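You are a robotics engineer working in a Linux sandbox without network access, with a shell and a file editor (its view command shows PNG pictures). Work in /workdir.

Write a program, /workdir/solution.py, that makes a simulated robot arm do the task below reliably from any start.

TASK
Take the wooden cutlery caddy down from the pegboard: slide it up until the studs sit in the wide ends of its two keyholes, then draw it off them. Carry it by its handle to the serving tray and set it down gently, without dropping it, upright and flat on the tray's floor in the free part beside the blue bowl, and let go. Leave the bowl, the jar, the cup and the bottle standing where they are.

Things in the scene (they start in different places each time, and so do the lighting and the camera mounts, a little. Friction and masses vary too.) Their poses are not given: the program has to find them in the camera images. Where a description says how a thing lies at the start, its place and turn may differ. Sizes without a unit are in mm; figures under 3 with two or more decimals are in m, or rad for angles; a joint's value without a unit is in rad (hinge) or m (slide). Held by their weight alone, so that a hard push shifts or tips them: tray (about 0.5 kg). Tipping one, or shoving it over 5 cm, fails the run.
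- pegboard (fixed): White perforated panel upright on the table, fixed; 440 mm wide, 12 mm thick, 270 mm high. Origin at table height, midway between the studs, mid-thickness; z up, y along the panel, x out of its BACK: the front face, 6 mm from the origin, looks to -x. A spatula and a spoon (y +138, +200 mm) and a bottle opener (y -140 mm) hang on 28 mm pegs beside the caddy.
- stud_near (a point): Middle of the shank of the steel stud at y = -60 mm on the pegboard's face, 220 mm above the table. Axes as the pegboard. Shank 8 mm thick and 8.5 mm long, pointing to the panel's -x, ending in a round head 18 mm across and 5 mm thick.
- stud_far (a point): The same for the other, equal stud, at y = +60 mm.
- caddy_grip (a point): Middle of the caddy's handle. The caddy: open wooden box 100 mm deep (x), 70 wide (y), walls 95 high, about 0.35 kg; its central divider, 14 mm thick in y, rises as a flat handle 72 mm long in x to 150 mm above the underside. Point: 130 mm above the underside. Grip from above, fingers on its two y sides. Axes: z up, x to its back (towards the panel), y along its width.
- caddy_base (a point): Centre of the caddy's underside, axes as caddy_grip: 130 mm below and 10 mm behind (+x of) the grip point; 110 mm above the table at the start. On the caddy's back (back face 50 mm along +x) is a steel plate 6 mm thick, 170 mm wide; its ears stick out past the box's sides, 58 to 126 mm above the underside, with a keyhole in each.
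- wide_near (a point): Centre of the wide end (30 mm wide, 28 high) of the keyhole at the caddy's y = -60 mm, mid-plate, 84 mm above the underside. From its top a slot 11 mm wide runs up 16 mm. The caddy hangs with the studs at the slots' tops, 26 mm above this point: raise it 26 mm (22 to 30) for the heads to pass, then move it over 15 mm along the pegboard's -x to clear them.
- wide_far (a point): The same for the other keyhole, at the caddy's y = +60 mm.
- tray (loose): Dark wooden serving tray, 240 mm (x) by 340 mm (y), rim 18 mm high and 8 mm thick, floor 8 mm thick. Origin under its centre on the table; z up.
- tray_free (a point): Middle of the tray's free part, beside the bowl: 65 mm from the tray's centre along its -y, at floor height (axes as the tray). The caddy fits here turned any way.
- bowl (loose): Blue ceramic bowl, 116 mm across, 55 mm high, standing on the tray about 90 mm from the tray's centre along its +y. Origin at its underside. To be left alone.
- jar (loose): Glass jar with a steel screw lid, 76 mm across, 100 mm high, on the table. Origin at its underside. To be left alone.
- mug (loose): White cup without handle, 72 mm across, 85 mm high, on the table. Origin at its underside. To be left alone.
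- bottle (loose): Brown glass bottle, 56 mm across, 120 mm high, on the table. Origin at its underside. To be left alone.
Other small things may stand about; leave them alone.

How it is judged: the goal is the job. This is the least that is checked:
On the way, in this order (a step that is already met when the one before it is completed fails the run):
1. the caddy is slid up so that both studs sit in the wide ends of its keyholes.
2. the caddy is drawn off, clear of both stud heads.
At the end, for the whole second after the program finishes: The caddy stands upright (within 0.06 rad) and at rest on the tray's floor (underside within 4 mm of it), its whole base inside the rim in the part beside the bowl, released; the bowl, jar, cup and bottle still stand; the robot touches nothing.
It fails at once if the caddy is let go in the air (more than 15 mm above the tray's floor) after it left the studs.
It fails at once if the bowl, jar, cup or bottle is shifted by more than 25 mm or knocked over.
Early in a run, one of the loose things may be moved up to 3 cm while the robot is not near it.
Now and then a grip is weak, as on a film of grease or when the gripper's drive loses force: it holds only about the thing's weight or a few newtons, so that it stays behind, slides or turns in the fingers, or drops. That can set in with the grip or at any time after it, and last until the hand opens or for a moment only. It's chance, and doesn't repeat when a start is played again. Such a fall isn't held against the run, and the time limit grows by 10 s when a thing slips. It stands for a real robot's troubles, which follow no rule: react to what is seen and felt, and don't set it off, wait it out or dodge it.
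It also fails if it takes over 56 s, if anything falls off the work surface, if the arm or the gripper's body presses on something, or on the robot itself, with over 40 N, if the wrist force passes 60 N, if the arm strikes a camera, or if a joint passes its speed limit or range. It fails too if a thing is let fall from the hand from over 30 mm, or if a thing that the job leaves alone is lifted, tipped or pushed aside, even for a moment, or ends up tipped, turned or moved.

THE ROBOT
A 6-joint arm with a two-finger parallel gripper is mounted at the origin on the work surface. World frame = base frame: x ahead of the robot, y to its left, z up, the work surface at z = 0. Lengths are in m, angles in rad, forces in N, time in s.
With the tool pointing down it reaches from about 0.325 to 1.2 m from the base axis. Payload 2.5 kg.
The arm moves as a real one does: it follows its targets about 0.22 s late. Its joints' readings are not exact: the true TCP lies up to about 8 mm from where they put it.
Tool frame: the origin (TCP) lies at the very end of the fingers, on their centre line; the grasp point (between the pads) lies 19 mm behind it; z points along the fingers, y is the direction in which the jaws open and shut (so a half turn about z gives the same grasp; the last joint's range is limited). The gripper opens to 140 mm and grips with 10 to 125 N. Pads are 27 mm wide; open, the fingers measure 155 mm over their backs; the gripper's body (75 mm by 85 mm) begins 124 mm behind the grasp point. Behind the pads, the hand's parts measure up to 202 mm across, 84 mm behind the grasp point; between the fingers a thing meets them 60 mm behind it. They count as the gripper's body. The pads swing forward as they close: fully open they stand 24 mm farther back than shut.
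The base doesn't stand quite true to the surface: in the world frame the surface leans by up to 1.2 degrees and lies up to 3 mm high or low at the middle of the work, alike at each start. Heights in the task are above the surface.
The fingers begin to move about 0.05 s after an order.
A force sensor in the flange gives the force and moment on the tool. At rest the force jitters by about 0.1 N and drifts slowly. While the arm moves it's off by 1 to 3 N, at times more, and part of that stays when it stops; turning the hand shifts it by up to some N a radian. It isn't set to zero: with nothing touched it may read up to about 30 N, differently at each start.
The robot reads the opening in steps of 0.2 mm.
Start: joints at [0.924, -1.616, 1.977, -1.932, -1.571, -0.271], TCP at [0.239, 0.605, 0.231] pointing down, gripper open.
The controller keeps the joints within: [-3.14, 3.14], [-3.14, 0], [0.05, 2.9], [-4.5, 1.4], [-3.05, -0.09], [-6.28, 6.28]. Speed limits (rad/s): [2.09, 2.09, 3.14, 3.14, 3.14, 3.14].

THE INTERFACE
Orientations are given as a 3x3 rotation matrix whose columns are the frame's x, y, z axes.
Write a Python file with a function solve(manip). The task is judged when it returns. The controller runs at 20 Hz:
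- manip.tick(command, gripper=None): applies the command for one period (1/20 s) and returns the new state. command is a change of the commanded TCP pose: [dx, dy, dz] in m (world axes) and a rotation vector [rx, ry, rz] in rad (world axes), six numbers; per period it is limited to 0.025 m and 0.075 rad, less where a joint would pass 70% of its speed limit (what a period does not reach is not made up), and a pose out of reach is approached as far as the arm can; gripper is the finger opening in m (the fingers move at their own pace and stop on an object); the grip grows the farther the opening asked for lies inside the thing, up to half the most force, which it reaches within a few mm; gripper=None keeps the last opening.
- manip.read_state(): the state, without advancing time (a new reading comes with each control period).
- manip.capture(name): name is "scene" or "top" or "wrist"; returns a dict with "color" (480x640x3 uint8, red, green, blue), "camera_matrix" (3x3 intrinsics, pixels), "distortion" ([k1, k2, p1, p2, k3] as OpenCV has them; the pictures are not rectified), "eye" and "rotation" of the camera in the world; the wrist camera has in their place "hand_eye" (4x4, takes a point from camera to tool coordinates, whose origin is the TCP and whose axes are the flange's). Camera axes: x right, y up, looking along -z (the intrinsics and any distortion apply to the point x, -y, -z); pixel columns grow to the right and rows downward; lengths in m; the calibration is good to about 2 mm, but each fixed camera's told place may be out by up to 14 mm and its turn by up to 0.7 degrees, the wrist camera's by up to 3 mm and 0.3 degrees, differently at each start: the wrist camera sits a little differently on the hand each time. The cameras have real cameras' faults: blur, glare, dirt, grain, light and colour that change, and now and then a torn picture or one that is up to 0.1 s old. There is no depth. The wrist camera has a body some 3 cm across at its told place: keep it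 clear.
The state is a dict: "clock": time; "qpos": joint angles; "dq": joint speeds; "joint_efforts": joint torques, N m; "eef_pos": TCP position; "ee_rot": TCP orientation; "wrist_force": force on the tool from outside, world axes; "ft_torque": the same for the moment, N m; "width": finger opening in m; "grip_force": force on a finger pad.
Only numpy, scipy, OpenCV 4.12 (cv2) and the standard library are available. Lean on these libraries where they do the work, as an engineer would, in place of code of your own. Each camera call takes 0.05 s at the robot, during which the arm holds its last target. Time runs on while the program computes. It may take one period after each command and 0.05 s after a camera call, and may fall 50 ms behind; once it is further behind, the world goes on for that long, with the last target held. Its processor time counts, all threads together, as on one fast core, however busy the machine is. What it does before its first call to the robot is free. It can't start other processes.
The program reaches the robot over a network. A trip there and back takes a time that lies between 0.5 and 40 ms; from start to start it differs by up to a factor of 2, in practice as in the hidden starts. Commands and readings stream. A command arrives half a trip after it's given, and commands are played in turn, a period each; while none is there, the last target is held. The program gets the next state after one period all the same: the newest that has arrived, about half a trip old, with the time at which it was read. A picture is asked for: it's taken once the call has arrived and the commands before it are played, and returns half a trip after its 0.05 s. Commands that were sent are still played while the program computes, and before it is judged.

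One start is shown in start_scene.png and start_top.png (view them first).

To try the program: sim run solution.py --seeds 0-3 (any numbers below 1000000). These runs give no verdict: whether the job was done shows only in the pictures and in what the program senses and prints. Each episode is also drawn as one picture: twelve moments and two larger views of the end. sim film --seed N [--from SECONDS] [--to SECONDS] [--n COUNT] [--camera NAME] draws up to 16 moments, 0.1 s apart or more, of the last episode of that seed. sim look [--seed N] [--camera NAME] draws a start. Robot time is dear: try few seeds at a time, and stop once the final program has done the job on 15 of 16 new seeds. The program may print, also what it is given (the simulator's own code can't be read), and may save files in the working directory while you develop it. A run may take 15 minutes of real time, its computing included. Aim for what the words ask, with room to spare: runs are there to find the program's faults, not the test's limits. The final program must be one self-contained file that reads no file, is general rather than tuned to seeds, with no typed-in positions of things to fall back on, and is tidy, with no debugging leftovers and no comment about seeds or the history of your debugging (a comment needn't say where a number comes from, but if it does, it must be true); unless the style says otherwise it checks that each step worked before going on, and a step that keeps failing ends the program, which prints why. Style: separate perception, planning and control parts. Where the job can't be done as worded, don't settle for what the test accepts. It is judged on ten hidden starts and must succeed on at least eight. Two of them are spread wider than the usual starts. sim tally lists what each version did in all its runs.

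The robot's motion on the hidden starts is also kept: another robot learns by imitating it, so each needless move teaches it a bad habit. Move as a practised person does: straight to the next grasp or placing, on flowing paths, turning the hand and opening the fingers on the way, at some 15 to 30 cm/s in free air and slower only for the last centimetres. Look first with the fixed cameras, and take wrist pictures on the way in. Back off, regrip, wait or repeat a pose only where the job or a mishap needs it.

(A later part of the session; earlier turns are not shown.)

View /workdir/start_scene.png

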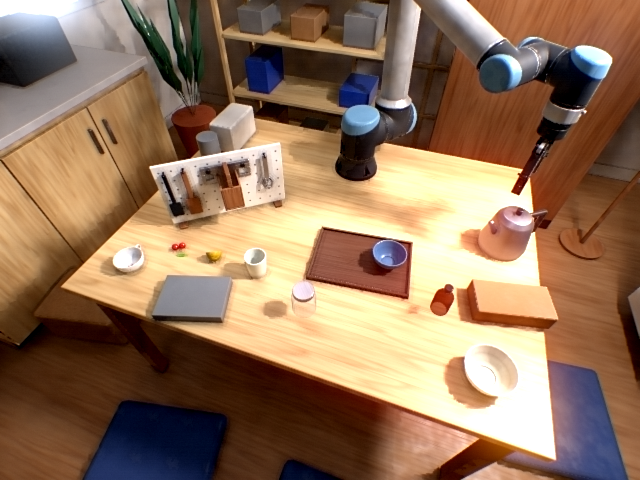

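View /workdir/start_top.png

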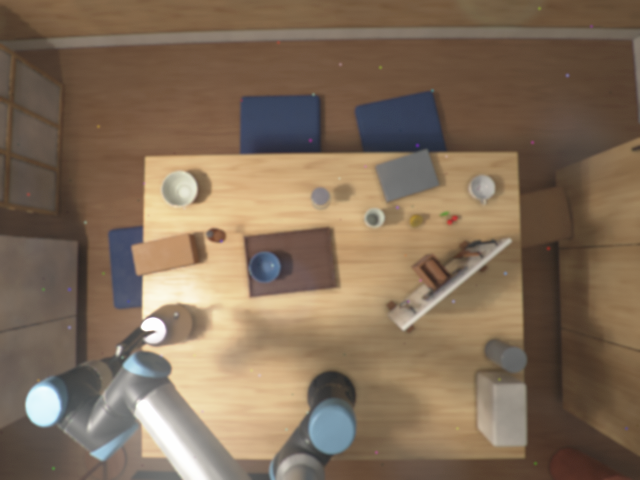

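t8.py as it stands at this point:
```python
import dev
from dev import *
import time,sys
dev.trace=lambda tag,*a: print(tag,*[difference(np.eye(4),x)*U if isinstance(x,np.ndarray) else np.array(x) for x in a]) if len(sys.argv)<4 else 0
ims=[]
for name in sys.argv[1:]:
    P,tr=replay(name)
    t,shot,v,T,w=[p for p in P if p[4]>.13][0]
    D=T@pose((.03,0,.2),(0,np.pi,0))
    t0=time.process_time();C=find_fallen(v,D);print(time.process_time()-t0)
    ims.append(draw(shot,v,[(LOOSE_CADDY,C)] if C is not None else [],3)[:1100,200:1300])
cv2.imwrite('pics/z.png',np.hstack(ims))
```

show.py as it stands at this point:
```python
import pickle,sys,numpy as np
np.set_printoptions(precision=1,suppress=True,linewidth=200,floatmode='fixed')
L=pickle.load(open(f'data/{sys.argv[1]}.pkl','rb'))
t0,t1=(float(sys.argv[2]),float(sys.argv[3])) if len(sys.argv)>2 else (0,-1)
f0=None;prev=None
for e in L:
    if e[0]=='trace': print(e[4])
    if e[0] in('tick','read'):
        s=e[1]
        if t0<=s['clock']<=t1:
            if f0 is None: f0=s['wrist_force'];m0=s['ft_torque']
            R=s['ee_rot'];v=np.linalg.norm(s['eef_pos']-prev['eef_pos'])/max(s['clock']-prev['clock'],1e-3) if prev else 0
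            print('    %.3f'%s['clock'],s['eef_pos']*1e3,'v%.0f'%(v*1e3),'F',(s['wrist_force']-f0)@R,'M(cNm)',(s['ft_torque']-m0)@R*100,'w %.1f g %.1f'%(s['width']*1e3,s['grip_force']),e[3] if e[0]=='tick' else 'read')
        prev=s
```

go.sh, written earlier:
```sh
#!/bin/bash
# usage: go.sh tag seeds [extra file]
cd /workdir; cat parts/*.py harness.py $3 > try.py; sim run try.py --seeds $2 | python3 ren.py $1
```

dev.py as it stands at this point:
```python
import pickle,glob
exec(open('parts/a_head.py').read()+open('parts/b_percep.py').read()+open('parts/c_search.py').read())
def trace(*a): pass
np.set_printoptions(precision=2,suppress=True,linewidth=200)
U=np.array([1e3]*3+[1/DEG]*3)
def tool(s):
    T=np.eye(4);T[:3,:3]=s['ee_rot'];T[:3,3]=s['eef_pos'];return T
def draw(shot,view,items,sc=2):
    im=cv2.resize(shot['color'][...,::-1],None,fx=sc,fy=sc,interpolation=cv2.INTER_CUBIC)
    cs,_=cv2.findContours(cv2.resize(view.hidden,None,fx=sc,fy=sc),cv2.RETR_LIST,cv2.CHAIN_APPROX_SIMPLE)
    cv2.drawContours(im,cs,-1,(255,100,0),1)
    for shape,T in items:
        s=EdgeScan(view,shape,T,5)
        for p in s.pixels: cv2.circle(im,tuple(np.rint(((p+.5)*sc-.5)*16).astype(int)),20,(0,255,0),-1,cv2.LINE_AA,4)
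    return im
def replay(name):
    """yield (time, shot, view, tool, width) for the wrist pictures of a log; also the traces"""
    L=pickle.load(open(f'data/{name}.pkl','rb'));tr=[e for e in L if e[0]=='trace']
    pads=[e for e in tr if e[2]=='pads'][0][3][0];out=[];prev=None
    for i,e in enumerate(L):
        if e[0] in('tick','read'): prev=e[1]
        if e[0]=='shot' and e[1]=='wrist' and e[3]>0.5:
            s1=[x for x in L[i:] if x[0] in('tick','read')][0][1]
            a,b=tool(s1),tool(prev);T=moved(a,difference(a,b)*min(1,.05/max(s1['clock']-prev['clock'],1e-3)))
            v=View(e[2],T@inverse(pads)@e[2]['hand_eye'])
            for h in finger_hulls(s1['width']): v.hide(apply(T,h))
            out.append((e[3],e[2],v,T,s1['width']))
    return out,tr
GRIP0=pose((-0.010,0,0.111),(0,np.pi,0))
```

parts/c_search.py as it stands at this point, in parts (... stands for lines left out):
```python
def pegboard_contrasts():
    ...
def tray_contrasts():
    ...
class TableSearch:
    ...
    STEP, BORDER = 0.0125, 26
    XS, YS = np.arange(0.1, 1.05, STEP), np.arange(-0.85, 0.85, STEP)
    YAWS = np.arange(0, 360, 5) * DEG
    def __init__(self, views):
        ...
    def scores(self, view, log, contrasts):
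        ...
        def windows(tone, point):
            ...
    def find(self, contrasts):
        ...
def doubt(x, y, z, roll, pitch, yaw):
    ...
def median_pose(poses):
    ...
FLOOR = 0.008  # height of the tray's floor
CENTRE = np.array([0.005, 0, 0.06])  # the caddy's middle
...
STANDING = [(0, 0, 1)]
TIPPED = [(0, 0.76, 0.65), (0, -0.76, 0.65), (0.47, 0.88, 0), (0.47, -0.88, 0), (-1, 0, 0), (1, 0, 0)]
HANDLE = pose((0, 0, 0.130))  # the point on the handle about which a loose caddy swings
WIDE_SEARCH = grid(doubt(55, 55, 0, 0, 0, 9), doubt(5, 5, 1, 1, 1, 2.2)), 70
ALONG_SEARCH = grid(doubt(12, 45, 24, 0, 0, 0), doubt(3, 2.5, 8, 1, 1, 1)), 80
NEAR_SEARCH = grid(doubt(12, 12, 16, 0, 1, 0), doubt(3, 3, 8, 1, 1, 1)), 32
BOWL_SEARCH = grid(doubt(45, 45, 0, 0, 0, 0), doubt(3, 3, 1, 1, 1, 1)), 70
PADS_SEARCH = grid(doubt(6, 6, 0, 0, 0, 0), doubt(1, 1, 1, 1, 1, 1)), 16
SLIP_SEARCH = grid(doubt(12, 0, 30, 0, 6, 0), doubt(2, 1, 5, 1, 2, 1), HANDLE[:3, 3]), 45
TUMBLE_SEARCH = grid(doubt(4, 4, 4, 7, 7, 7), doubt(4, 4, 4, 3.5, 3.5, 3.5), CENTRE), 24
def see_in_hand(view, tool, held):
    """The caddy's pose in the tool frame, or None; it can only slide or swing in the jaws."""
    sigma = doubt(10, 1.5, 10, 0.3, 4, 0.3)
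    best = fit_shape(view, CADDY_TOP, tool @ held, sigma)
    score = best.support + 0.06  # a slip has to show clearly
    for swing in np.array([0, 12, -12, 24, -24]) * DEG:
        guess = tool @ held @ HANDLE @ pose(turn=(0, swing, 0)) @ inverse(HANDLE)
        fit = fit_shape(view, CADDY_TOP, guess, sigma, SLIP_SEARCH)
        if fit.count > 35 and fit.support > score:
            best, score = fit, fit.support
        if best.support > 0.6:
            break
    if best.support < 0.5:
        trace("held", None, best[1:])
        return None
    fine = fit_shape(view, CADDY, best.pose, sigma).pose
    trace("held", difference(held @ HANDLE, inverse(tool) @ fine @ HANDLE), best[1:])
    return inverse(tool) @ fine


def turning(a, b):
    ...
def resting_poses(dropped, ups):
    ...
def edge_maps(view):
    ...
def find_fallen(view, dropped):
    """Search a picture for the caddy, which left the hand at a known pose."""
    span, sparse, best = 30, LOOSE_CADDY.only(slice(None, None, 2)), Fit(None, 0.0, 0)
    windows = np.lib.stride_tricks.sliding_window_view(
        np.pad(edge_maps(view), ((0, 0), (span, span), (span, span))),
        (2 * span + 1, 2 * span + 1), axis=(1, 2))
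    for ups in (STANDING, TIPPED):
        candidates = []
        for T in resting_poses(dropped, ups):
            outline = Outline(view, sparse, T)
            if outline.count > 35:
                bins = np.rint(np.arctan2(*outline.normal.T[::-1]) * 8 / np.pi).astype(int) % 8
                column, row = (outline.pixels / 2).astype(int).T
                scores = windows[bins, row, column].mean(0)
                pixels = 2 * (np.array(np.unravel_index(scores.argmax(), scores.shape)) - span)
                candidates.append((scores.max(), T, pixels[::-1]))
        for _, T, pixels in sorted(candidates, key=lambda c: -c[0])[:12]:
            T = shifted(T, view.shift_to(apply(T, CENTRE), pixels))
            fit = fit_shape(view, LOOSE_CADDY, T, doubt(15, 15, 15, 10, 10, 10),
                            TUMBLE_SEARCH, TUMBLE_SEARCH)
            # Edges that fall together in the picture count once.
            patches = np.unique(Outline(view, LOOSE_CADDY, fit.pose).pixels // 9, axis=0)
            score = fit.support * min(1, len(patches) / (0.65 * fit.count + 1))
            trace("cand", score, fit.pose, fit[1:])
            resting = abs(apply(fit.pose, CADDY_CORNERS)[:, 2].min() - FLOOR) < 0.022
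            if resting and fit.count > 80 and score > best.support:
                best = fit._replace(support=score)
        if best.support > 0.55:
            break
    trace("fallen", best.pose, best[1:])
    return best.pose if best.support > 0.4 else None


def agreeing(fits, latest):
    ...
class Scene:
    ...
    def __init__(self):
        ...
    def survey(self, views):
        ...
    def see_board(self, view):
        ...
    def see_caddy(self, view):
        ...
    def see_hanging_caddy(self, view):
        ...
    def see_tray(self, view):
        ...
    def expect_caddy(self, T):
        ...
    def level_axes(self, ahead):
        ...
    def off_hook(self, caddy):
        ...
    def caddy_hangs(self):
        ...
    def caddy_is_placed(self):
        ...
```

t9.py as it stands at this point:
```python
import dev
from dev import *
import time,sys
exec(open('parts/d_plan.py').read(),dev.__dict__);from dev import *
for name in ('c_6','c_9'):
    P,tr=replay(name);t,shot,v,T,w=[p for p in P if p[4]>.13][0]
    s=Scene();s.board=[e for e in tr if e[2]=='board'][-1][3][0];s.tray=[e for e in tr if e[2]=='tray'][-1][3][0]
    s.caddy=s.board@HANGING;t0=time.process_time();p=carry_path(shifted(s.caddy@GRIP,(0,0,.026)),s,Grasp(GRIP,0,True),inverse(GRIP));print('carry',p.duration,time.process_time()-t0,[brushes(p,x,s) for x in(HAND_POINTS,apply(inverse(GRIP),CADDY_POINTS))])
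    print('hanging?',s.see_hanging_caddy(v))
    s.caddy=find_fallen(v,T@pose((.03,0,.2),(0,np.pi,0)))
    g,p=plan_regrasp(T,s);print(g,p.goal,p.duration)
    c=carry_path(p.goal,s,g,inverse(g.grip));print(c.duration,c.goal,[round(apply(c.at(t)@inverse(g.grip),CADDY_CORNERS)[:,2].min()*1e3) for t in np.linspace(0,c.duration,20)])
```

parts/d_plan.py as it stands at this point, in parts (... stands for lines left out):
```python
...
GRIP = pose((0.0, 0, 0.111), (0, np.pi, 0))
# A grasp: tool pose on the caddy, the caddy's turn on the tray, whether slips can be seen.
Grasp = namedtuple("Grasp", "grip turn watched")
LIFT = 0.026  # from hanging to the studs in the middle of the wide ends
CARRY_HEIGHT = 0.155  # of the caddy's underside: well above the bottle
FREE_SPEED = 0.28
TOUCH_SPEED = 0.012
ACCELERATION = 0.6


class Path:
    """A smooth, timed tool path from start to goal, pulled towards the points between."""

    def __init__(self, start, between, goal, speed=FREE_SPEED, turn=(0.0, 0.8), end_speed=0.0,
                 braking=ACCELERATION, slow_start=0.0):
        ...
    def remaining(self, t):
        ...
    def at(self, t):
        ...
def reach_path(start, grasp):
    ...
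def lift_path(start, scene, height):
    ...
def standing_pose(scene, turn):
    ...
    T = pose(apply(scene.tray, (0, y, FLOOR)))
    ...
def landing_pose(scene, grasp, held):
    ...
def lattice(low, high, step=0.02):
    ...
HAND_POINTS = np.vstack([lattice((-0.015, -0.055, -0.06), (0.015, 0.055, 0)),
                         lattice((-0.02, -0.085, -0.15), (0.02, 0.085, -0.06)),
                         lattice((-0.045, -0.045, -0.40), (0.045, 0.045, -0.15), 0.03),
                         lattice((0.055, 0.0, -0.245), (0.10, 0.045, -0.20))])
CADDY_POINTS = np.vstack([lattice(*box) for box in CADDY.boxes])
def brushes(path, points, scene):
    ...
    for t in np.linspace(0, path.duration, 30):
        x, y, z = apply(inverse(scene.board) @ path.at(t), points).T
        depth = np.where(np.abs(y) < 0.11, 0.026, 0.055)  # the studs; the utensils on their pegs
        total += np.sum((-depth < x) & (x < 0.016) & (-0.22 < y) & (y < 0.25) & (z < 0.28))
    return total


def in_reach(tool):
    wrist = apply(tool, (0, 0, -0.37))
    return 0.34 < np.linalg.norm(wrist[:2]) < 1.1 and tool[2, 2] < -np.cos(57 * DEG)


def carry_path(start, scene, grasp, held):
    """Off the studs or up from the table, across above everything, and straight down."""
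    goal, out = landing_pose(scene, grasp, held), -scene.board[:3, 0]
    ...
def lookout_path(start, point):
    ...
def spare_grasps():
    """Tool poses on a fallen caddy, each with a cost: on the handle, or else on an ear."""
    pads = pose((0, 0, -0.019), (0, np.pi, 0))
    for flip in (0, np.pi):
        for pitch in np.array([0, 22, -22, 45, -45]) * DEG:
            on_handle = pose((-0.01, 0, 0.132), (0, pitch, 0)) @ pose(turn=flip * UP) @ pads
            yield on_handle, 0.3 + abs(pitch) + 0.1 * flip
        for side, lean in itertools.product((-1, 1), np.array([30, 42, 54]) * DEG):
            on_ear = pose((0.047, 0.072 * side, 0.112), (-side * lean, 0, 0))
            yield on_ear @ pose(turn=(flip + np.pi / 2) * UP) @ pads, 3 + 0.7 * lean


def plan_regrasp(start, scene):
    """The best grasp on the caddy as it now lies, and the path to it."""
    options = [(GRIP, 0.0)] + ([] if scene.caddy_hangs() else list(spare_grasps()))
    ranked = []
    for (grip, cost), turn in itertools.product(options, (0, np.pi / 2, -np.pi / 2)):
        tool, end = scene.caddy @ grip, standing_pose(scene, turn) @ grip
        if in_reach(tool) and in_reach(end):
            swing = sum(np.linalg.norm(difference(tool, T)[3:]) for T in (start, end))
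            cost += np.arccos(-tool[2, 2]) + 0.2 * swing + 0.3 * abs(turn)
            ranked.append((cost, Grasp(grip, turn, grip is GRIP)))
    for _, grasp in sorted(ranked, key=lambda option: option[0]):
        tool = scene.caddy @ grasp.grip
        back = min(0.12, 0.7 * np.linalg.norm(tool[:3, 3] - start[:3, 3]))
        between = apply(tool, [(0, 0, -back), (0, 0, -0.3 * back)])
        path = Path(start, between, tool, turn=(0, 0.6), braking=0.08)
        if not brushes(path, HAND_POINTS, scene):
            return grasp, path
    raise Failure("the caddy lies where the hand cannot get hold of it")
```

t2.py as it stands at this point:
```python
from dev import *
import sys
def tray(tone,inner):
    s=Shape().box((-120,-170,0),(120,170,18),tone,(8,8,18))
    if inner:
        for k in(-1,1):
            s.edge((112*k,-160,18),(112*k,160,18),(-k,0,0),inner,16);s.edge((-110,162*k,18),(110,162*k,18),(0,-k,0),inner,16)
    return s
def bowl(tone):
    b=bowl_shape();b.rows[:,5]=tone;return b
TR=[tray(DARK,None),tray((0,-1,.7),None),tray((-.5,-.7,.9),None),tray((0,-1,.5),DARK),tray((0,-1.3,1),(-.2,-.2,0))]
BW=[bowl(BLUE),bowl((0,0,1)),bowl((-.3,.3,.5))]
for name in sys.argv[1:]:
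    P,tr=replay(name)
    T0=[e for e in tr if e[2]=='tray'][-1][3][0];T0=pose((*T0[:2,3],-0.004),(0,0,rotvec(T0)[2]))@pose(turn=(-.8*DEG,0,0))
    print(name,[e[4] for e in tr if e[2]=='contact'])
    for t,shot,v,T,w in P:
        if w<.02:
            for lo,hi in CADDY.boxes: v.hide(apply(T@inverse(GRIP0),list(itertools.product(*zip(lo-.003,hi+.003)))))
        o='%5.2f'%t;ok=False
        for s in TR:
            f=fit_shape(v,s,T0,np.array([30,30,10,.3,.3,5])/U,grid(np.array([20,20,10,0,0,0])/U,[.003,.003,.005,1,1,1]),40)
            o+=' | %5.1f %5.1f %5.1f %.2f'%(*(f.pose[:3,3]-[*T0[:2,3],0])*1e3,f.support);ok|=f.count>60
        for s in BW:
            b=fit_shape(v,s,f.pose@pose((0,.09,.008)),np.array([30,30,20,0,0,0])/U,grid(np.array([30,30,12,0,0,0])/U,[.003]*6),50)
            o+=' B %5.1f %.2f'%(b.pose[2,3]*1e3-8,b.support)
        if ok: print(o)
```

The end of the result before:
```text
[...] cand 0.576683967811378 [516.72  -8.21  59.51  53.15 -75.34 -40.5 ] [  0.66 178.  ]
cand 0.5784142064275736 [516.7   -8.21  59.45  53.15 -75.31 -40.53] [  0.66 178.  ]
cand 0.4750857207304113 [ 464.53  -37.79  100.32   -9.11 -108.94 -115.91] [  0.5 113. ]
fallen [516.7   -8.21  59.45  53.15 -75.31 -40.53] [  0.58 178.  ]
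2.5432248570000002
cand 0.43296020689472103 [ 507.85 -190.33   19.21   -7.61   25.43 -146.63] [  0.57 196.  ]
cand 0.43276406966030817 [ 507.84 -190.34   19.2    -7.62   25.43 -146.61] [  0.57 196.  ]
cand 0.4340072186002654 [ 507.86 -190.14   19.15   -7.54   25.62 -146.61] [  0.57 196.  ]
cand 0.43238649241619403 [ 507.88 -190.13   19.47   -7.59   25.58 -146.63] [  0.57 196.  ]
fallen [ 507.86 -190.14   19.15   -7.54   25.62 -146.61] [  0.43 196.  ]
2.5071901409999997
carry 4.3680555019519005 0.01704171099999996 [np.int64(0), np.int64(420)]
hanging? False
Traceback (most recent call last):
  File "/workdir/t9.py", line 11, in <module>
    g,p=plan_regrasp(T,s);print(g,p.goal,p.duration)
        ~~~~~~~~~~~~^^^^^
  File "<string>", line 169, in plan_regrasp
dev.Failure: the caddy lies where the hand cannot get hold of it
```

```bash
cd /workdir; python3 - <<'E'
s=open('parts/c_search.py').read()
s=s.replace("score = fit.support * min(1, len(patches) / (0.65 * fit.count + 1))","score = fit.support * np.sqrt(len(patches) / 100)").replace("if best.support > 0.55:\n            break","if best.support > 0.6:\n            break").replace("best.support > 0.4 else None","best.support > 0.46 else None")
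open('parts/c_search.py','w').write(s)
s=open('parts/d_plan.py').read()
s=s.replace("np.array([30, 42, 54])","np.array([34, 46, 58, 70])").replace('''def in_reach(tool):
    wrist = apply(tool, (0, 0, -0.37))
    return 0.34 < np.linalg.norm(wrist[:2]) < 1.1 and tool[2, 2] < -np.cos(57 * DEG)''','''def in_reach(tool, steepest):
    """Whether the wrist is within the arm's range, and the hand leans no more than given."""
    wrist = apply(tool, (0, 0, -0.37))
    return 0.29 < np.linalg.norm(wrist[:2]) < 1.1 and -tool[2, 2] > np.cos(steepest)''').replace("in_reach(tool) and in_reach(end)","in_reach(tool, 55 * DEG) and in_reach(end, 73 * DEG)").replace("ACCELERATION = 0.6","ACCELERATION = 0.7")
open('parts/d_plan.py','w').write(s)
E
export OMP_NUM_THREADS=1 OPENBLAS_NUM_THREADS=1; python3 t8.py c_6 c_9 | awk '$1!="cand" || $2>0.38'; python3 t9.py; ./go.sh d 4-8;  for s in 4 5 6 7 8; do python3 show.py d_$s | grep -v 'held (-\?0\.. -\?0\.. -\?[01]\..'; done
```

```text
cand 0.6677152131073469 [516.67  -8.2   59.33  53.15 -75.31 -40.52] [  0.66 178.  ]
cand 0.6663595835074888 [516.72  -8.21  59.51  53.15 -75.34 -40.5 ] [  0.66 178.  ]
cand 0.3954205989884968 [ 442.2   -41.67   41.36  -11.02 -110.51 -116.11] [  0.47 180.  ]
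cand 0.6683588780050147 [516.7   -8.21  59.45  53.15 -75.31 -40.53] [  0.66 178.  ]
cand 0.43086294924758434 [ 458.99  -35.12   64.54  -17.29 -104.26 -110.52] [  0.48 157.  ]
cand 0.41976623796761486 [ 464.53  -37.79  100.32   -9.11 -108.94 -115.91] [  0.5 113. ]
fallen [516.7   -8.21  59.45  53.15 -75.31 -40.53] [  0.67 178.  ]
2.58141031
cand 0.5644521596722011 [ 507.85 -190.33   19.21   -7.61   25.43 -146.63] [  0.57 196.  ]
cand 0.5641964546817806 [ 507.84 -190.34   19.2    -7.62   25.43 -146.61] [  0.57 196.  ]
cand 0.39186763929217766 [ 478.04 -156.98   25.16  -26.23   58.57 -142.64] [  0.4 166. ]
cand 0.40015901109902646 [ 477.64 -157.22   27.01  -26.73   58.   -142.55] [  0.4 166. ]
cand 0.5658171535191768 [ 507.86 -190.14   19.15   -7.54   25.62 -146.61] [  0.57 196.  ]
cand 0.5637042055385814 [ 507.88 -190.13   19.47   -7.59   25.58 -146.63] [  0.57 196.  ]
cand 0.38762455973330323 [ 423.66 -139.1    85.44  -34.3  -126.12 -118.7 ] [  0.42 160.  ]
fallen [ 507.86 -190.14   19.15   -7.54   25.62 -146.61] [  0.57 196.  ]
2.178015977
carry 4.3680555019519005 0.016338842999999992 [np.int64(0), np.int64(420)]
hanging? False
seed 4: ran (14.33 s, 0.28 s of it while the program computed)
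  peaks (forces smoothed over 0.04 s; joint_speed as a share of its limit): {'wrist_N': 18.8, 'joint_speed': 0.29}
  printed:
    /workdir/data/s_82651392.pkl
seed 5: ran (14.36 s, 0.36 s of it while the program computed)
  peaks (forces smoothed over 0.04 s; joint_speed as a share of its limit): {'wrist_N': 15.12, 'joint_speed': 0.31}
  printed:
    /workdir/data/s_77473058.pkl
seed 6: ran (15.51 s, 0.26 s of it while the program computed)
  peaks (forces smoothed over 0.04 s; joint_speed as a share of its limit): {'wrist_N': 15.01, 'joint_speed': 0.3}
  printed:
    /workdir/data/s_70970799.pkl
seed 7: ran (13.42 s, 0.22 s of it while the program computed)
  peaks (forces smoothed over 0.04 s; joint_speed as a share of its limit): {'wrist_N': 12.35, 'joint_speed': 0.32}
  printed:
    /workdir/data/s_59128107.pkl
seed 8: ran (13.04 s, 0.26 s of it while the program computed)
  peaks (forces smoothed over 0.04 s; joint_speed as a share of its limit): {'wrist_N': 10.88, 'joint_speed': 0.3}
  printed:
    /workdir/data/s_4918055.pkl
seed 4 drawn, picture: /workdir/pics/film_33_4.png
seed 5 drawn, picture: /workdir/pics/film_33_5.png
seed 6 drawn, picture: /workdir/pics/film_33_6.png
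seed 7 drawn, picture: /workdir/pics/film_33_7.png
seed 8 drawn, picture: /workdir/pics/film_33_8.png
5 run
0.00 pads [-0.1 0.1 2.6 | 0.00 -0.00 -0.05] 0.951 34
0.00 survey 0.763 1.000 [500.0 -350.0 0.0 | 0.00 0.00 -150.00] [475.0 100.0 0.0 | 0.00 0.00 0.00]
4.12 board [526.3 -358.7 5.1 | 0.61 -1.14 -147.09] 0.612 233
4.53 board [528.1 -360.9 5.1 | 1.06 -1.10 -146.84] 0.649 272
5.00 board [527.1 -359.8 4.9 | 1.02 -1.09 -146.86] 0.612 251
5.28 board [526.6 -359.3 5.4 | 0.91 -1.11 -146.89] 0.592 235
5.56 board [526.8 -359.1 7.1 | 0.86 -1.10 -146.88] 0.590 220
6.39 closed 0.012 61.557 [-1.48004071  0.74060451  6.66935356]
6.39 held (-0.0 0.2 3.2 | -0.23 0.30 -0.13) 0.743 76
7.03 lifted [-0.30900166  0.27133532 -2.30640797]
7.60 tray [501.5 104.6 -0.3 | -1.37 0.40 -0.83] 0.840 37
7.98 tray [503.7 105.3 1.9 | -1.37 0.41 -0.71] 0.809 45
8.37 tray [500.2 106.7 -2.1 | -1.37 0.40 -0.56] 0.781 51
8.74 tray [495.6 105.9 -6.8 | -1.34 0.41 -0.46] 0.665 63
8.74 bowl [496.4 196.1 -1.0 | -1.34 0.41 -0.46] 0.000 0
9.12 tray [494.2 101.9 -5.6 | -1.35 0.43 0.20] 0.676 69
9.12 bowl [495.2 194.1 -0.3 | -1.35 0.42 -0.13] 0.000 0
9.51 tray [496.2 101.8 -1.3 | -1.34 0.44 0.42] 0.678 67
9.51 bowl [492.0 198.3 0.4 | -1.34 0.43 0.20] 0.684 16
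9.88 tray [500.4 88.1 1.4 | -1.33 0.42 -0.30] 0.675 79
9.88 bowl [497.9 196.8 2.3 | -1.34 0.42 -0.05] 0.891 15
10.27 tray [500.8 113.8 1.5 | -1.31 0.40 -0.54] 0.701 80
10.27 bowl [498.7 197.1 5.1 | -1.34 0.42 -0.30] 0.892 20
11.41 touch [496.8 39.6 116.5 | -179.83 1.66 89.84]
11.86 contact [496.9 39.5 120.2 | -179.84 1.66 89.83] 12.618
13.03 caddy [496.7 38.2 11.3 | -0.34 -0.44 -90.45] 0.824 154
13.03 final (-0.9 0.7 3.1 | 0.07 0.92 -0.15)
0.00 pads [1.9 0.9 1.4 | -0.00 -0.00 0.02] 0.968 34
0.00 survey 0.935 1.000 [425.0 -462.5 0.0 | 0.00 0.00 -140.00] [412.5 250.0 0.0 | 0.00 0.00 -10.00]
4.54 board [434.6 -461.3 6.9 | 0.82 -1.07 -141.23] 0.601 193
4.98 board [434.9 -460.9 8.2 | 0.83 -1.13 -141.21] 0.730 261
5.26 board [435.0 -461.1 7.4 | 0.88 -1.11 -141.21] 0.701 250
5.58 board [434.7 -460.5 8.9 | 0.80 -1.08 -141.17] 0.699 234
5.84 board [434.6 -460.4 9.4 | 0.74 -1.10 -141.17] 0.678 219
6.61 closed 0.012 61.569 [-0.69570069  2.23826355  7.30192247]
6.61 held (0.2 0.4 2.4 | -0.32 0.37 -0.12) 0.784 76
7.22 lifted [ 0.17349481 -0.19841748 -2.25001464]
7.74 tray [412.5 250.0 0.0 | -1.36 0.12 -10.00] 0.000 0
8.11 tray [412.5 250.0 0.0 | -1.36 0.12 -10.00] 0.000 0
8.47 tray [412.5 250.0 0.0 | -1.36 0.12 -10.00] 0.000 0
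8.84 tray [412.5 250.0 0.0 | -1.36 0.12 -10.00] 0.000 0
9.21 tray [426.3 251.9 -1.6 | -1.35 0.18 -7.54] 0.904 33
9.57 tray [420.8 251.8 -6.8 | -1.33 0.17 -7.63] 0.701 62
9.57 bowl [432.8 341.1 -0.8 | -1.33 0.17 -7.63] 0.000 0
9.95 tray [419.4 242.7 -2.0 | -1.34 0.19 -7.12] 0.666 58
9.95 bowl [431.7 336.6 1.5 | -1.33 0.18 -7.38] 0.000 0
10.32 tray [421.8 242.7 1.8 | -1.30 0.18 -7.74] 0.666 74
10.32 bowl [439.7 344.8 3.7 | -1.33 0.18 -7.63] 0.931 12
10.68 tray [422.1 245.7 3.0 | -1.31 0.17 -8.06] 0.639 77
10.68 bowl [440.1 343.8 6.5 | -1.32 0.18 -7.68] 0.906 20
11.42 touch [412.8 182.6 118.7 | 179.83 1.73 82.44]
11.92 contact [412.6 182.5 121.4 | 179.86 1.74 82.44] 7.967
13.05 caddy [413.0 180.6 12.0 | -0.37 -0.40 -98.35] 0.700 150
13.05 final (-0.6 0.8 2.7 | -0.20 0.95 -0.67)
0.00 pads [-0.6 1.2 -2.0 | -0.00 0.00 0.01] 0.931 34
0.00 survey 0.683 1.000 [437.5 -425.0 0.0 | 0.00 0.00 -135.00] [462.5 187.5 0.0 | 0.00 0.00 15.00]
4.37 board [473.2 -437.0 9.4 | 0.73 -1.45 -138.49] 0.610 196
4.68 board [473.3 -437.4 9.3 | 0.76 -1.49 -138.56] 0.611 238
4.95 board [473.4 -437.1 8.1 | 0.80 -1.29 -138.49] 0.657 274
5.27 board [473.1 -436.8 9.0 | 0.68 -1.30 -138.51] 0.643 233
5.53 board [473.2 -436.5 9.4 | 0.58 -1.25 -138.46] 0.601 220
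6.35 closed 0.012 61.686 [-0.37978014  1.73681655  6.07090018]
6.97 lifted [ 0.15677357 -0.30838615 -2.98275088]
7.53 tray [462.5 187.5 0.0 | -1.18 0.85 14.98] 0.000 0
7.90 tray [462.5 187.5 0.0 | -1.18 0.85 14.98] 0.000 0
8.27 tray [462.5 187.5 0.0 | -1.18 0.85 14.98] 0.000 0
8.63 tray [458.4 202.9 0.3 | -1.24 0.77 10.77] 0.792 17
9.00 tray [453.7 203.6 0.3 | -1.25 0.76 10.62] 0.743 34
9.37 tray [456.4 187.1 -1.2 | -1.24 0.76 10.54] 0.534 61
9.37 bowl [440.0 275.7 4.9 | -1.24 0.76 10.54] 0.000 0
9.73 tray [462.4 199.4 0.6 | -1.23 0.75 10.39] 0.586 67
9.73 bowl [443.1 281.9 5.8 | -1.23 0.76 10.47] 0.000 0
10.10 tray [462.5 191.7 13.2 | -1.26 0.75 10.17] 0.638 67
10.10 bowl [446.2 280.1 6.8 | -1.24 0.76 10.39] 0.000 0
10.47 held (-0.1 0.2 2.0 | -0.16 0.40 -0.04) 0.722 78
10.47 tray [462.3 194.6 12.7 | -1.22 0.74 9.85] 0.680 80
10.47 bowl [421.8 291.7 12.0 | -1.24 0.75 10.28] 0.849 16
10.83 held (-0.1 0.3 2.4 | -0.19 0.34 -0.02) 0.715 78
10.83 tray [459.9 208.1 11.5 | -1.22 0.74 9.86] 0.724 80
10.83 bowl [422.7 291.8 16.8 | -1.23 0.75 10.17] 0.727 18
11.20 held (-0.2 0.3 2.6 | -0.18 0.32 -0.07) 0.746 78
11.62 touch [474.9 133.1 129.4 | -179.64 1.83 100.26]
13.02 contact [474.8 133.1 121.6 | -179.61 1.80 100.25] 9.582
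14.15 caddy [474.6 131.1 10.8 | -0.44 -0.43 -79.88] 0.755 156
14.15 final (-0.4 0.9 -10.4 | 0.31 0.82 -0.06)
0.00 pads [-0.9 -0.4 -0.6 | 0.00 0.00 -0.02] 0.863 34
0.00 survey 0.821 1.000 [350.0 -325.0 0.0 | 0.00 0.00 -140.00] [450.0 225.0 0.0 | 0.00 0.00 -5.00]
3.97 board [372.1 -334.0 6.9 | 0.74 -1.32 -142.73] 0.595 196
4.24 board [372.2 -334.6 6.4 | 0.86 -1.39 -142.76] 0.614 244
4.56 board [372.3 -334.3 7.2 | 0.82 -1.30 -142.71] 0.667 254
4.83 board [372.2 -334.1 7.8 | 0.84 -1.32 -142.71] 0.642 236
5.15 board [372.3 -333.9 8.2 | 0.81 -1.32 -142.69] 0.615 218
5.92 closed 0.012 61.592 [-0.28727607  1.84350002  6.58293323]
5.92 held (-0.3 0.1 2.0 | -0.28 0.27 -0.03) 0.783 77
6.53 lifted [-0.0134826  -0.22109093 -3.14227166]
7.06 tray [450.0 225.0 0.0 | -1.50 0.42 -5.01] 0.000 0
7.42 tray [450.0 225.0 0.0 | -1.50 0.42 -5.01] 0.000 0
7.80 tray [450.5 230.6 0.0 | -1.51 0.37 -6.84] 0.832 25
8.17 tray [467.8 225.7 2.8 | -1.50 0.41 -5.94] 0.836 48
8.53 tray [468.1 223.1 4.0 | -1.49 0.40 -5.93] 0.623 70
8.53 bowl [477.4 312.8 9.7 | -1.49 0.40 -5.93] 0.000 0
8.91 tray [466.4 215.2 2.5 | -1.47 0.39 -5.88] 0.645 70
8.91 bowl [476.6 308.9 8.9 | -1.48 0.40 -5.91] 0.000 0
9.28 tray [467.2 215.1 1.8 | -1.45 0.38 -6.41] 0.720 83
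9.28 bowl [468.3 315.8 8.1 | -1.48 0.39 -5.93] 0.928 20
10.12 touch [461.8 153.1 121.7 | -179.91 1.77 84.10]
10.92 contact [461.5 153.1 120.7 | -179.88 1.77 84.11] 6.589
12.05 caddy [461.6 151.1 9.6 | -0.08 -0.50 -96.12] 0.802 157
12.05 final (-0.6 1.1 -2.6 | 0.32 1.00 -0.19)
0.00 pads [-1.0 -0.4 -0.7 | -0.00 0.00 0.05] 0.746 34
0.00 survey 0.763 1.000 [462.5 -362.5 0.0 | 0.00 0.00 -125.00] [575.0 37.5 0.0 | 0.00 0.00 -10.00]
3.96 board [459.2 -356.6 4.3 | 0.76 -1.30 -126.80] 0.591 181
4.28 board [459.0 -355.8 5.2 | 0.69 -1.34 -126.84] 0.618 256
4.60 board [459.4 -355.8 5.9 | 0.75 -1.29 -126.78] 0.671 251
5.01 board [459.3 -355.6 6.5 | 0.73 -1.27 -126.77] 0.653 235
5.32 board [459.3 -355.4 8.1 | 0.72 -1.28 -126.77] 0.643 218
6.08 closed 0.012 61.602 [-0.8832494   1.97752042  8.00962421]
6.08 held (-0.0 -0.1 2.2 | -0.16 0.33 -0.06) 0.793 77
6.70 lifted [ 0.4050351   0.28135264 -3.09175322]
7.27 tray [565.7 41.4 0.3 | -1.47 -0.01 -7.40] 0.762 38
7.63 tray [571.6 41.6 -1.4 | -1.46 -0.01 -7.35] 0.716 55
7.99 held (0.1 0.1 -2.5 | 0.01 0.86 -0.02) 0.834 78
7.99 tray [570.4 49.6 10.1 | -1.47 0.01 -7.14] 0.642 63
7.99 bowl [581.6 139.1 15.8 | -1.47 0.01 -7.14] 0.000 0
8.36 held (-0.1 0.1 -2.3 | 0.03 0.41 -0.08) 0.824 79
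8.36 tray [569.3 53.5 10.3 | -1.44 0.00 -6.85] 0.718 70
8.36 bowl [564.2 129.4 16.2 | -1.46 0.00 -6.99] 0.854 15
8.72 held (-0.1 0.1 -2.4 | 0.06 0.35 -0.12) 0.843 79
8.72 tray [569.6 54.7 9.9 | -1.44 -0.01 -7.19] 0.698 83
8.72 bowl [564.4 130.1 13.6 | -1.44 -0.01 -7.14] 0.840 24
9.09 held (-0.0 0.1 -2.5 | 0.06 0.36 -0.05) 0.837 79
9.46 touch [561.1 -15.7 131.9 | 179.82 2.66 82.94]
10.61 contact [560.9 -15.7 126.7 | 179.84 2.66 82.95] 5.603
11.73 caddy [561.8 -17.5 11.2 | 0.22 -0.58 -97.76] 0.777 158
11.73 final (-1.0 1.3 -8.6 | 0.20 0.89 -0.63)
Traceback (most recent call last):
  File "/workdir/t9.py", line 11, in <module>
    g,p=plan_regrasp(T,s);print(g,p.goal,p.duration)
        ~~~~~~~~~~~~^^^^^
  File "<string>", line 170, in plan_regrasp
dev.Failure: the caddy lies where the hand cannot get hold of it
```

```bash
cd /workdir; cat > t2.py <<'E'
from dev import *
import sys
def bowl(r,tone):
    s=Shape();ring=[np.array([np.cos(a),np.sin(a),0]) for a in np.linspace(0,2*np.pi,73)]
    for a,b in zip(ring,ring[1:]): s.edge(r*a+55*UP,r*b+55*UP,-a-b,tone,20)
    return s
def tray(tone,inner):
    s=Shape().box((-120,-170,0),(120,170,18),tone,(8,8,18))
    if inner:
        for k in(-1,1):
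            s.edge((112*k,-160,18),(112*k,160,18),(-k,0,0),inner,16);s.edge((-110,162*k,18),(110,162*k,18),(0,-k,0),inner,16)
    return s
TR=[TRAY,tray((-.6,-.8,1.2),None),tray((-.4,-1,1.2),(-.2,-.3,0))]
BW=[bowl(57,BLUE),bowl(57,(0,.5,.3))]
for name in sys.argv[1:]:
    P,tr=replay(name)
    T0=[e for e in tr if e[2]=='tray'][-1][3][0];T0=pose((*T0[:2,3],0),(0,0,rotvec(T0)[2]))@pose(turn=(-.6*DEG,0,0))
    z=[e[3][0][2,3] for e in tr if e[2]=='contact'][0]*1e3-118;print(name,'truth %.1f'%z)
    for t,shot,v,T,w in P:
        if w<.02: v.hide_shape(CADDY,T@inverse(GRIP0 if name[0]=='b' else pose((0,0,.111),(0,np.pi,0))))
        o='%5.2f z%3.0f'%(t,T[2,3]*1e3);ok=False
        for s in TR:
            f=fit_shape(v,s,T0,doubt(30,30,4,.2,.2,5),WIDE_SEARCH)
            o+=' | %5.1f %5.1f %5.1f %.2f'%(*(f.pose[:3,3]-[*T0[:2,3],0])*1e3-[0,0,z],f.support);ok|=f.count>70
        for s in BW:
            b=fit_shape(v,s,f.pose@pose((0,.09,.008)),doubt(30,30,15,0,0,0),BOWL_SEARCH)
            o+=' B %5.1f %.2f %d'%(b.pose[2,3]*1e3-8-z,b.support,b.count) if b.count else ''
        if ok and (T[2,3]>.15): print(o)
E
export OMP_NUM_THREADS=1 OPENBLAS_NUM_THREADS=1; python3 t2.py b_1 b_2 b_3 d_4 d_5 d_6 d_7 d_8; python3 show.py d_4 11.2 12.3 | grep '^ ' ;python3 show.py d_6 12.8 13.4 | grep '^ '
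cat >> t9.py <<'E'
E
python3 - <<'E'
import re
s=open('/workdir/t9.py').read().replace("    g,p=plan_regrasp","""    for g,c in spare_grasps():
        tl=s.caddy@g
        if c>3 and -tl[2,2]>.5: print(round(c,2),np.degrees(np.arccos(-tl[2,2])).round(),np.linalg.norm(apply(tl,(0,0,-.37))[:2]).round(2),[np.linalg.norm(apply(standing_pose(s,k)@g,(0,0,-.37))[:2]).round(2) for k in(0,1.57,-1.57)])
    g,p=plan_regrasp""")
open('/workdir/t9.py','w').write(s)
E
python3 t9.py 2>&1 | head -20
```

```text
b_1 truth 3.7
 2.94 z355 |   3.9   4.3  -1.7 0.64 |   4.2   4.6  -1.1 0.60 |   4.6   4.5  -1.5 0.56 B   5.0 0.91 72 B   5.3 0.92 72
 4.07 z362 |   2.5  -1.4  -3.2 0.68 |   3.1  -0.2  -3.9 0.62 |   3.4  -0.2  -4.2 0.52
 8.30 z281 |   0.2   3.4  -7.7 0.64 |   1.8   4.6   0.1 0.58 |   2.5   4.5  -1.9 0.44
 8.68 z279 |   0.1   0.6  -9.9 0.61 |   6.4   0.2 -15.7 0.60 |   3.5   2.7  -3.7 0.47 B  -4.1 0.91 22 B  -2.3 0.94 21
 9.04 z261 |  -0.5   1.5 -11.1 0.61 |   3.0   6.3   1.5 0.52 |   4.0   4.1  -3.4 0.50 B   0.2 0.91 44 B   0.5 0.93 43
 9.42 z213 |   3.6   4.5  -1.5 0.77 |   0.1   0.8  -9.2 0.52 |   3.9   4.7  -0.6 0.59 B  -0.6 0.91 45 B  -0.1 0.93 45
 9.78 z152 |   3.6   4.8  -1.3 0.78 |   0.0  -0.0  -8.3 0.61 |   3.8   5.0  -0.3 0.61 B  -0.7 0.91 38 B  -0.2 0.94 38
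11.82 z199 |   0.2 -13.5 -10.7 0.75 |   0.3 -12.0  -8.4 0.57 |   4.0  -7.3  -0.1 0.64 B   0.7 0.91 44 B   1.2 0.94 44
b_2 truth 2.6
 3.07 z351 |   4.9   9.3   1.0 0.68 |   5.8   9.9   0.9 0.55 |   5.5  10.3   1.2 0.44 B   7.4 0.88 34 B   7.8 0.90 33
 4.24 z362 |   5.8   8.5  -1.7 0.68 |   5.4   9.4  -2.0 0.67 |   5.6   8.9  -1.5 0.51
 8.98 z281 |  -1.5  -2.5   0.3 0.60 |   1.5  14.3   0.1 0.51 |   1.0  14.6  -0.7 0.41
 9.37 z279 |   0.5  -2.4  -0.2 0.65 |   3.3  11.3   1.2 0.54 |   0.7  -0.4   0.3 0.43 B   1.0 0.87 12
 9.74 z269 |  -0.2  -0.0  -1.3 0.71 |   2.6  14.1   1.1 0.59 |   2.6  14.8   0.5 0.54 B   0.0 0.88 33 B   1.6 0.92 33
10.12 z242 |   0.4  -0.0  -1.6 0.75 |   3.2  14.3   1.2 0.63 |   3.3  15.0   0.5 0.60 B   0.3 0.91 42 B   0.8 0.93 42
10.50 z182 |   0.1  -0.0  -2.7 0.81 |   0.6   2.1  -0.7 0.69 |   3.0  15.1  -1.2 0.64 B  -2.5 0.91 38 B  -1.8 0.93 38
13.64 z197 |  -0.4  -3.6  -0.9 0.82 |  -1.4 -10.0   1.3 0.69 |  -1.5 -10.1   1.0 0.63 B   1.2 0.90 42 B   1.8 0.91 42
b_3 truth 2.2
 3.14 z355 |   0.5   5.9   0.2 0.63 |   1.7   7.2  -1.3 0.50 |   1.1   7.5  -0.5 0.46
 8.95 z283 |  -1.0   9.0  -1.9 0.62 |  -2.0  10.0  -1.6 0.55 |  -0.8  10.0   0.6 0.55
 9.32 z280 |   0.1  -6.8  -0.1 0.68 |   0.1   8.7   3.7 0.51 |   0.2  11.7   2.4 0.53
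 9.68 z267 |   0.1  -3.9  -0.6 0.72 |   0.2  -4.2   3.5 0.55 |   0.2  13.6   2.2 0.60 B  -3.8 0.92 29 B  -1.0 0.94 29
10.06 z242 |   0.1  -3.1  -1.0 0.76 |   0.3  -3.1   2.7 0.61 |   0.3  11.9   1.7 0.63 B  -0.5 0.92 41 B  -0.3 0.93 41
10.43 z183 |  -0.1  18.8  -1.3 0.76 |   0.2   6.2   1.7 0.62 |   0.3  -1.9   1.2 0.68 B  -2.4 0.92 38 B  -2.0 0.93 36
13.38 z197 |  -0.1  -7.2  -0.3 0.81 |   0.2 -14.6   2.8 0.70 |   0.2 -14.7   2.1 0.72 B  -0.3 0.92 40 B   0.3 0.93 40
d_4 truth 2.2
 4.00 z364 |   1.8 -11.7   0.3 0.74 |   2.0 -11.4   2.8 0.61 |   2.3 -11.6   2.6 0.58 B   0.3 0.87 16 B   1.0 0.92 16
 4.40 z351 |   2.1 -11.8  -0.6 0.80 |   2.9 -12.2   2.8 0.71 |   2.8 -12.2   2.1 0.58
 8.23 z261 |   0.5  -7.3  -1.2 0.78 |  -2.6  -5.6  -3.4 0.76 |  -2.4  -5.8  -3.6 0.54
 8.62 z267 |  -3.6  -8.2  -4.8 0.67 |  -6.4  -7.1  -6.8 0.66 |  -6.4  -7.3  -7.5 0.55
 8.99 z269 |  -5.6 -11.9  -4.6 0.68 |  -8.5 -10.9  -7.6 0.63 |  -8.1 -10.9  -7.4 0.48
 9.38 z267 |  -4.1   1.1  -1.9 0.68 |  -6.1 -11.1  -3.6 0.56 |  -5.5  -7.5  -3.4 0.50 B   2.2 0.78 30 B   3.5 0.81 30
 9.76 z260 |  -0.3 -26.1   0.0 0.68 |   0.0  -9.4   2.3 0.49 |   0.5  -7.3   2.3 0.53 B   0.4 0.89 31 B   0.4 0.91 31
10.13 z244 |  -0.0  -0.1  -0.1 0.71 |   0.0  -1.4   2.9 0.51 |   0.2  -6.7   2.6 0.57 B   0.1 0.91 40 B   0.7 0.92 40
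10.52 z215 |   1.0  -0.4  -0.8 0.75 |   1.1  -0.5   2.2 0.56 |   1.2  -0.4   1.6 0.61 B  -1.1 0.92 44 B  -0.9 0.92 43
10.90 z166 |   1.0   0.5  -0.6 0.76 |   1.1   2.1   1.6 0.58 |   1.2   1.6   1.1 0.67 B  -2.0 0.92 39 B  -1.9 0.92 38
12.94 z185 |   0.9  -3.5   1.3 0.78 |   0.9 -11.4   3.9 0.62 |   1.0 -11.3   3.4 0.67 B   0.8 0.92 41 B   0.8 0.92 41
d_5 truth 3.4
 9.46 z275 |  -0.9   6.1  -8.0 0.71 |   4.3   4.8   2.9 0.65 |   4.9   4.6   3.3 0.50
 9.82 z270 |  -2.3  -3.3  -4.0 0.68 |  -1.1  -1.1   0.2 0.47 |  -1.3  -1.4  -0.7 0.32
10.20 z260 |  -0.3  -3.2  -1.1 0.67 |   0.7   0.4   2.8 0.43 |   8.8  -5.7 -12.6 0.42 B  -5.8 0.93 25 B  -5.0 0.95 24
10.57 z243 |  -0.1  -0.5  -0.4 0.66 |   2.3  15.3   2.8 0.47 |  -0.0  -0.7   2.4 0.37 B   0.6 0.93 40 B   1.0 0.95 40
10.93 z191 |  -0.1   0.0  -1.4 0.70 |  10.1   0.5 -11.0 0.59 |   6.9  -0.9  -0.4 0.50 B  -0.9 0.92 38 B  -0.1 0.93 37
12.98 z186 |  -0.5  -2.5  -1.0 0.75 |   8.7  -8.1 -10.3 0.64 |   8.7  -8.1 -10.8 0.60 B   1.1 0.93 38 B   1.5 0.95 38
d_6 truth 3.6
 9.25 z275 |  -3.5 -21.0  -3.7 0.54 |  -6.3  -5.7  -4.5 0.58 |  -6.4  -5.9  -3.8 0.53
 9.62 z273 |   2.5  -8.5  -1.5 0.59 |  -8.1  -9.7 -11.4 0.50 |  -4.7  -8.9  -2.7 0.40
 9.98 z269 |   5.2 -18.7  -2.0 0.61 |  -8.7   1.5 -10.9 0.48 |  -7.2  -7.8 -11.4 0.44
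10.35 z257 |   1.9   3.3  -2.7 0.66 |  -5.9 -10.4 -11.2 0.48 |  -6.2  -9.3 -11.4 0.44 B  -3.3 0.89 32 B  -1.5 0.91 32
10.72 z232 |   3.2  -4.3  -3.1 0.69 |   2.2   3.1  -0.8 0.50 |  -6.3  -9.6 -11.9 0.47 B  -1.0 0.89 40 B  -0.8 0.91 38
11.08 z188 |   1.6   2.3  -3.7 0.73 |   1.9   2.5  -1.9 0.58 |  -7.7  -2.8 -11.2 0.46 B  -2.6 0.89 36 B  -2.1 0.91 36
11.45 z154 |   2.0  -0.8  -3.9 0.75 |   2.2  -0.3  -2.4 0.64 |   2.2  -0.5  -2.7 0.42 B  -3.8 0.89 30 B  -3.3 0.90 30
14.08 z186 |   3.4  -8.1  -3.0 0.75 |   5.1 -15.9  -1.1 0.63 |  -2.4 -17.1  -2.9 0.43 B  -1.8 0.90 36 B  -1.5 0.92 36
d_7 truth 2.7
 8.42 z273 |   2.6   7.9  -8.0 0.66 |   3.3   8.5  -4.3 0.54 |   1.2   8.9   3.7 0.43
 8.78 z269 |  -0.8   0.1   0.3 0.65 |   1.1  13.7   3.4 0.46 |   0.8  14.0   2.2 0.51 B  -1.2 0.94 16 B   0.4 0.96 15
 9.16 z258 |  -0.1  -0.4  -0.7 0.72 |   0.3  -0.3   2.6 0.51 |   0.1  -0.0   1.7 0.55 B   0.7 0.93 42 B   1.1 0.95 40
 9.53 z214 |  -0.3   0.0  -1.4 0.78 |   0.0   0.0   1.4 0.60 |   0.5   5.4   0.7 0.64 B  -1.3 0.93 42 B  -0.9 0.95 42
 9.89 z154 |  -0.6   0.1  -2.5 0.79 |  -0.5   0.1  -0.7 0.65 |  -0.5   0.1  -1.0 0.67 B  -3.2 0.93 36 B  -2.7 0.95 36
11.98 z185 |   0.2   6.9  -0.8 0.79 |  -0.3  -0.6   1.7 0.61 |  -0.3   0.1   1.1 0.65 B  -0.6 0.93 39 B  -0.2 0.95 38
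d_8 truth 8.7
 3.84 z364 |  -1.3 -16.7   1.2 0.68 |  -4.7 -15.1  -9.5 0.48 |  -4.0 -15.1  -7.6 0.50
 4.16 z352 |  -3.5 -15.2  -8.9 0.73 |  -4.2 -14.4  -9.0 0.64 |  -4.0 -14.5  -8.5 0.61
 7.52 z260 |  -4.7 -11.9  -9.2 0.73 |  -5.2 -11.1  -9.1 0.66 |  -5.0 -11.3  -8.4 0.64
 7.88 z271 |   1.7 -17.6  -9.0 0.64 |  -9.0 -15.8 -17.0 0.50 |  -4.8 -14.8  -7.6 0.44
 8.24 z272 |  -0.2  -1.4   1.6 0.72 |   1.1 -14.3  -7.3 0.45 |   0.1  -0.7   4.0 0.48 B   0.7 0.87 31 B   1.9 0.89 30
 8.61 z255 |  -0.1  -0.7   0.9 0.70 |  -8.5  -8.8 -17.7 0.48 |  -0.2  -1.2   2.7 0.45 B  -3.6 0.92 49 B  -3.9 0.93 48
 8.97 z197 |   1.5  -5.1 -12.4 0.69 |   2.5  -0.4 -10.4 0.51 |  -5.1 -10.0  -8.0 0.43 B  -6.3 0.92 44 B  -6.0 0.93 44
 9.34 z151 |   1.8  -0.3 -12.1 0.72 |   2.0  -0.3 -10.6 0.57 |  -2.9   0.4  -5.4 0.41 B  -5.6 0.90 41 B  -5.4 0.93 40
11.67 z191 |   1.4  -5.1 -11.8 0.79 |   0.8 -12.4  -9.7 0.64 |   0.8 -12.1 -10.2 0.46 B  -5.1 0.93 44 B  -4.9 0.93 44
    11.233 [496.7  39.6 138.0] v73 F [0.0 0.0 0.0] M(cNm) [0.0 0.0 0.0] w 12.3 g 60.8 None
    11.283 [496.6  39.7 134.7] v66 F [-0.2 -0.0  0.1] M(cNm) [-0.6 -0.6 -0.6] w 12.3 g 60.8 None
    11.358 [496.6  39.7 130.5] v55 F [-0.0 -0.3  0.2] M(cNm) [-1.3 -0.9 -0.6] w 12.3 g 60.8 read
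    11.408 [496.6  39.7 128.3] v44 F [0.4 0.1 0.7] M(cNm) [-1.4 -0.4 -0.3] w 12.3 g 60.8 None
    11.458 [496.5  39.7 126.5] v36 F [0.0 0.5 0.2] M(cNm) [-1.3 -0.4 -0.7] w 12.3 g 60.8 None
    11.508 [496.5  39.7 125.2] v26 F [0.2 0.6 0.4] M(cNm) [-1.3 -1.0  0.3] w 12.3 g 60.8 None
    11.558 [496.5  39.7 124.2] v21 F [-0.1  0.0  0.2] M(cNm) [-0.6 -1.5 -1.3] w 12.3 g 60.8 None
    11.608 [496.5  39.7 123.3] v18 F [-0.0  0.2  0.1] M(cNm) [-1.1 -0.4 -0.5] w 12.3 g 60.8 None
    11.658 [496.5  39.7 122.5] v16 F [0.4 0.7 0.3] M(cNm) [-2.0 -0.1 -1.1] w 12.3 g 60.8 None
    11.708 [496.6  39.7 121.8] v14 F [0.1 0.9 0.1] M(cNm) [-2.4 -1.4 -1.1] w 12.3 g 60.8 None
    11.758 [496.6  39.7 121.1] v13 F [0.2 0.5 0.1] M(cNm) [-1.8 -0.8 -1.2] w 12.3 g 60.8 None
    11.808 [496.6  39.7 120.5] v13 F [-1.4 -0.7 -4.6] M(cNm) [ 35.7 -42.7  -2.8] w 12.3 g 61.4 None
    11.858 [496.9  39.5 120.2] v10 F [ -2.1  -2.1 -12.4] M(cNm) [ 91.1 -36.2  -8.9] w 12.3 g 62.2 None
    11.908 [497.3  39.4 120.0] v9 F [ -3.0  -4.0 -19.4] M(cNm) [150.2 -43.4 -13.2] w 12.3 g 63.0 None
    11.992 [497.7  39.3 119.9] v6 F [ -2.0  -4.1 -20.2] M(cNm) [165.5  -1.4 -15.3] w 12.3 g 63.2 read
    12.042 [497.6  39.4 120.0] v3 F [ -1.0  -2.1 -13.9] M(cNm) [ 86.8  24.0 -11.9] w 12.3 g 62.5 0.06
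    12.092 [497.4  39.5 119.9] v6 F [-0.2  0.5 -2.8] M(cNm) [ 0.9 -5.4 -1.4] w 16.5 g 0.0 0.06
    12.142 [496.9  39.6 119.8] v9 F [-0.2  0.4 -2.8] M(cNm) [ 1.6 -2.8 -0.9] w 28.6 g 0.0 0.06
    12.192 [496.8  39.6 119.8] v3 F [ 0.2  0.3 -2.9] M(cNm) [-0.5 -2.4 -1.3] w 41.0 g 0.0 None
    12.242 [496.8  39.6 119.9] v3 F [ 0.5  0.6 -2.7] M(cNm) [-0.6 -2.1 -1.6] w 53.5 g 0.0 None
    12.292 [496.7  39.7 120.2] v5 F [ 0.1  0.6 -2.1] M(cNm) [-1.7 -2.4 -0.7] w 59.8 g 0.0 None
    12.817 [474.6 133.2 123.7] v12 F [0.0 0.0 0.0] M(cNm) [0.0 0.0 0.0] w 12.3 g 60.8 None
    12.867 [474.6 133.2 123.2] v12 F [ 0.4 -0.3  0.2] M(cNm) [ 0.4  0.7 -2.0] w 12.3 g 60.8 None
    12.917 [474.6 133.2 122.6] v12 F [-0.0  0.1 -0.1] M(cNm) [-0.5 -0.3 -1.2] w 12.3 g 60.8 None
    12.967 [474.6 133.2 122.0] v12 F [-0.0  0.2  0.1] M(cNm) [-0.4  0.3 -1.9] w 12.3 g 60.8 None
    13.017 [474.8 133.1 121.6] v9 F [-1.9 -1.7 -9.6] M(cNm) [ 74.8 -42.3  -7.3] w 12.3 g 62.0 None
    13.067 [475.2 133.0 121.4] v9 F [ -3.5  -3.2 -15.9] M(cNm) [134.2 -52.7 -12.7] w 12.3 g 62.7 None
    13.133 [475.6 133.0 121.3] v6 F [ -2.6  -3.8 -17.7] M(cNm) [159.5 -31.1 -15.4] w 12.3 g 62.9 read
    13.183 [475.6 133.0 121.4] v2 F [ -1.6  -2.7 -13.5] M(cNm) [112.4  -0.3 -13.6] w 12.3 g 62.4 0.06
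    13.233 [475.3 133.1 121.2] v7 F [-0.3  0.3 -3.2] M(cNm) [ 3.2 -3.4 -1.2] w 18.2 g 0.0 0.06
    13.283 [475.0 133.2 121.2] v5 F [-0.6  0.2 -3.3] M(cNm) [ 2.6 -4.9  0.4] w 30.6 g 0.0 0.06
    13.333 [474.9 133.2 121.2] v2 F [-0.6  0.3 -3.3] M(cNm) [ 1.0 -5.0 -0.3] w 42.9 g 0.0 None
    13.383 [474.9 133.2 121.4] v3 F [-0.4  0.3 -3.1] M(cNm) [ 1.1 -4.6  0.5] w 55.5 g 0.0 None
carry 4.3680555019519005 0.01689193099999997 [np.int64(0), np.int64(420)]
hanging? False
3.56 51.0 0.16 [np.float64(0.81), np.float64(0.66), np.float64(0.52)]
3.71 42.0 0.22 [np.float64(0.86), np.float64(0.68), np.float64(0.54)]
3.86 34.0 0.29 [np.float64(0.89), np.float64(0.7), np.float64(0.56)]
3.56 51.0 0.16 [np.float64(0.81), np.float64(0.66), np.float64(0.52)]
3.71 42.0 0.22 [np.float64(0.86), np.float64(0.68), np.float64(0.54)]
3.86 34.0 0.29 [np.float64(0.89), np.float64(0.7), np.float64(0.56)]
Traceback (most recent call last):
  File "/workdir/t9.py", line 14, in <module>
    g,p=plan_regrasp(T,s);print(g,p.goal,p.duration)
        ~~~~~~~~~~~~^^^^^
  File "<string>", line 170, in plan_regrasp
dev.Failure: the caddy lies where the hand cannot get hold of it
```

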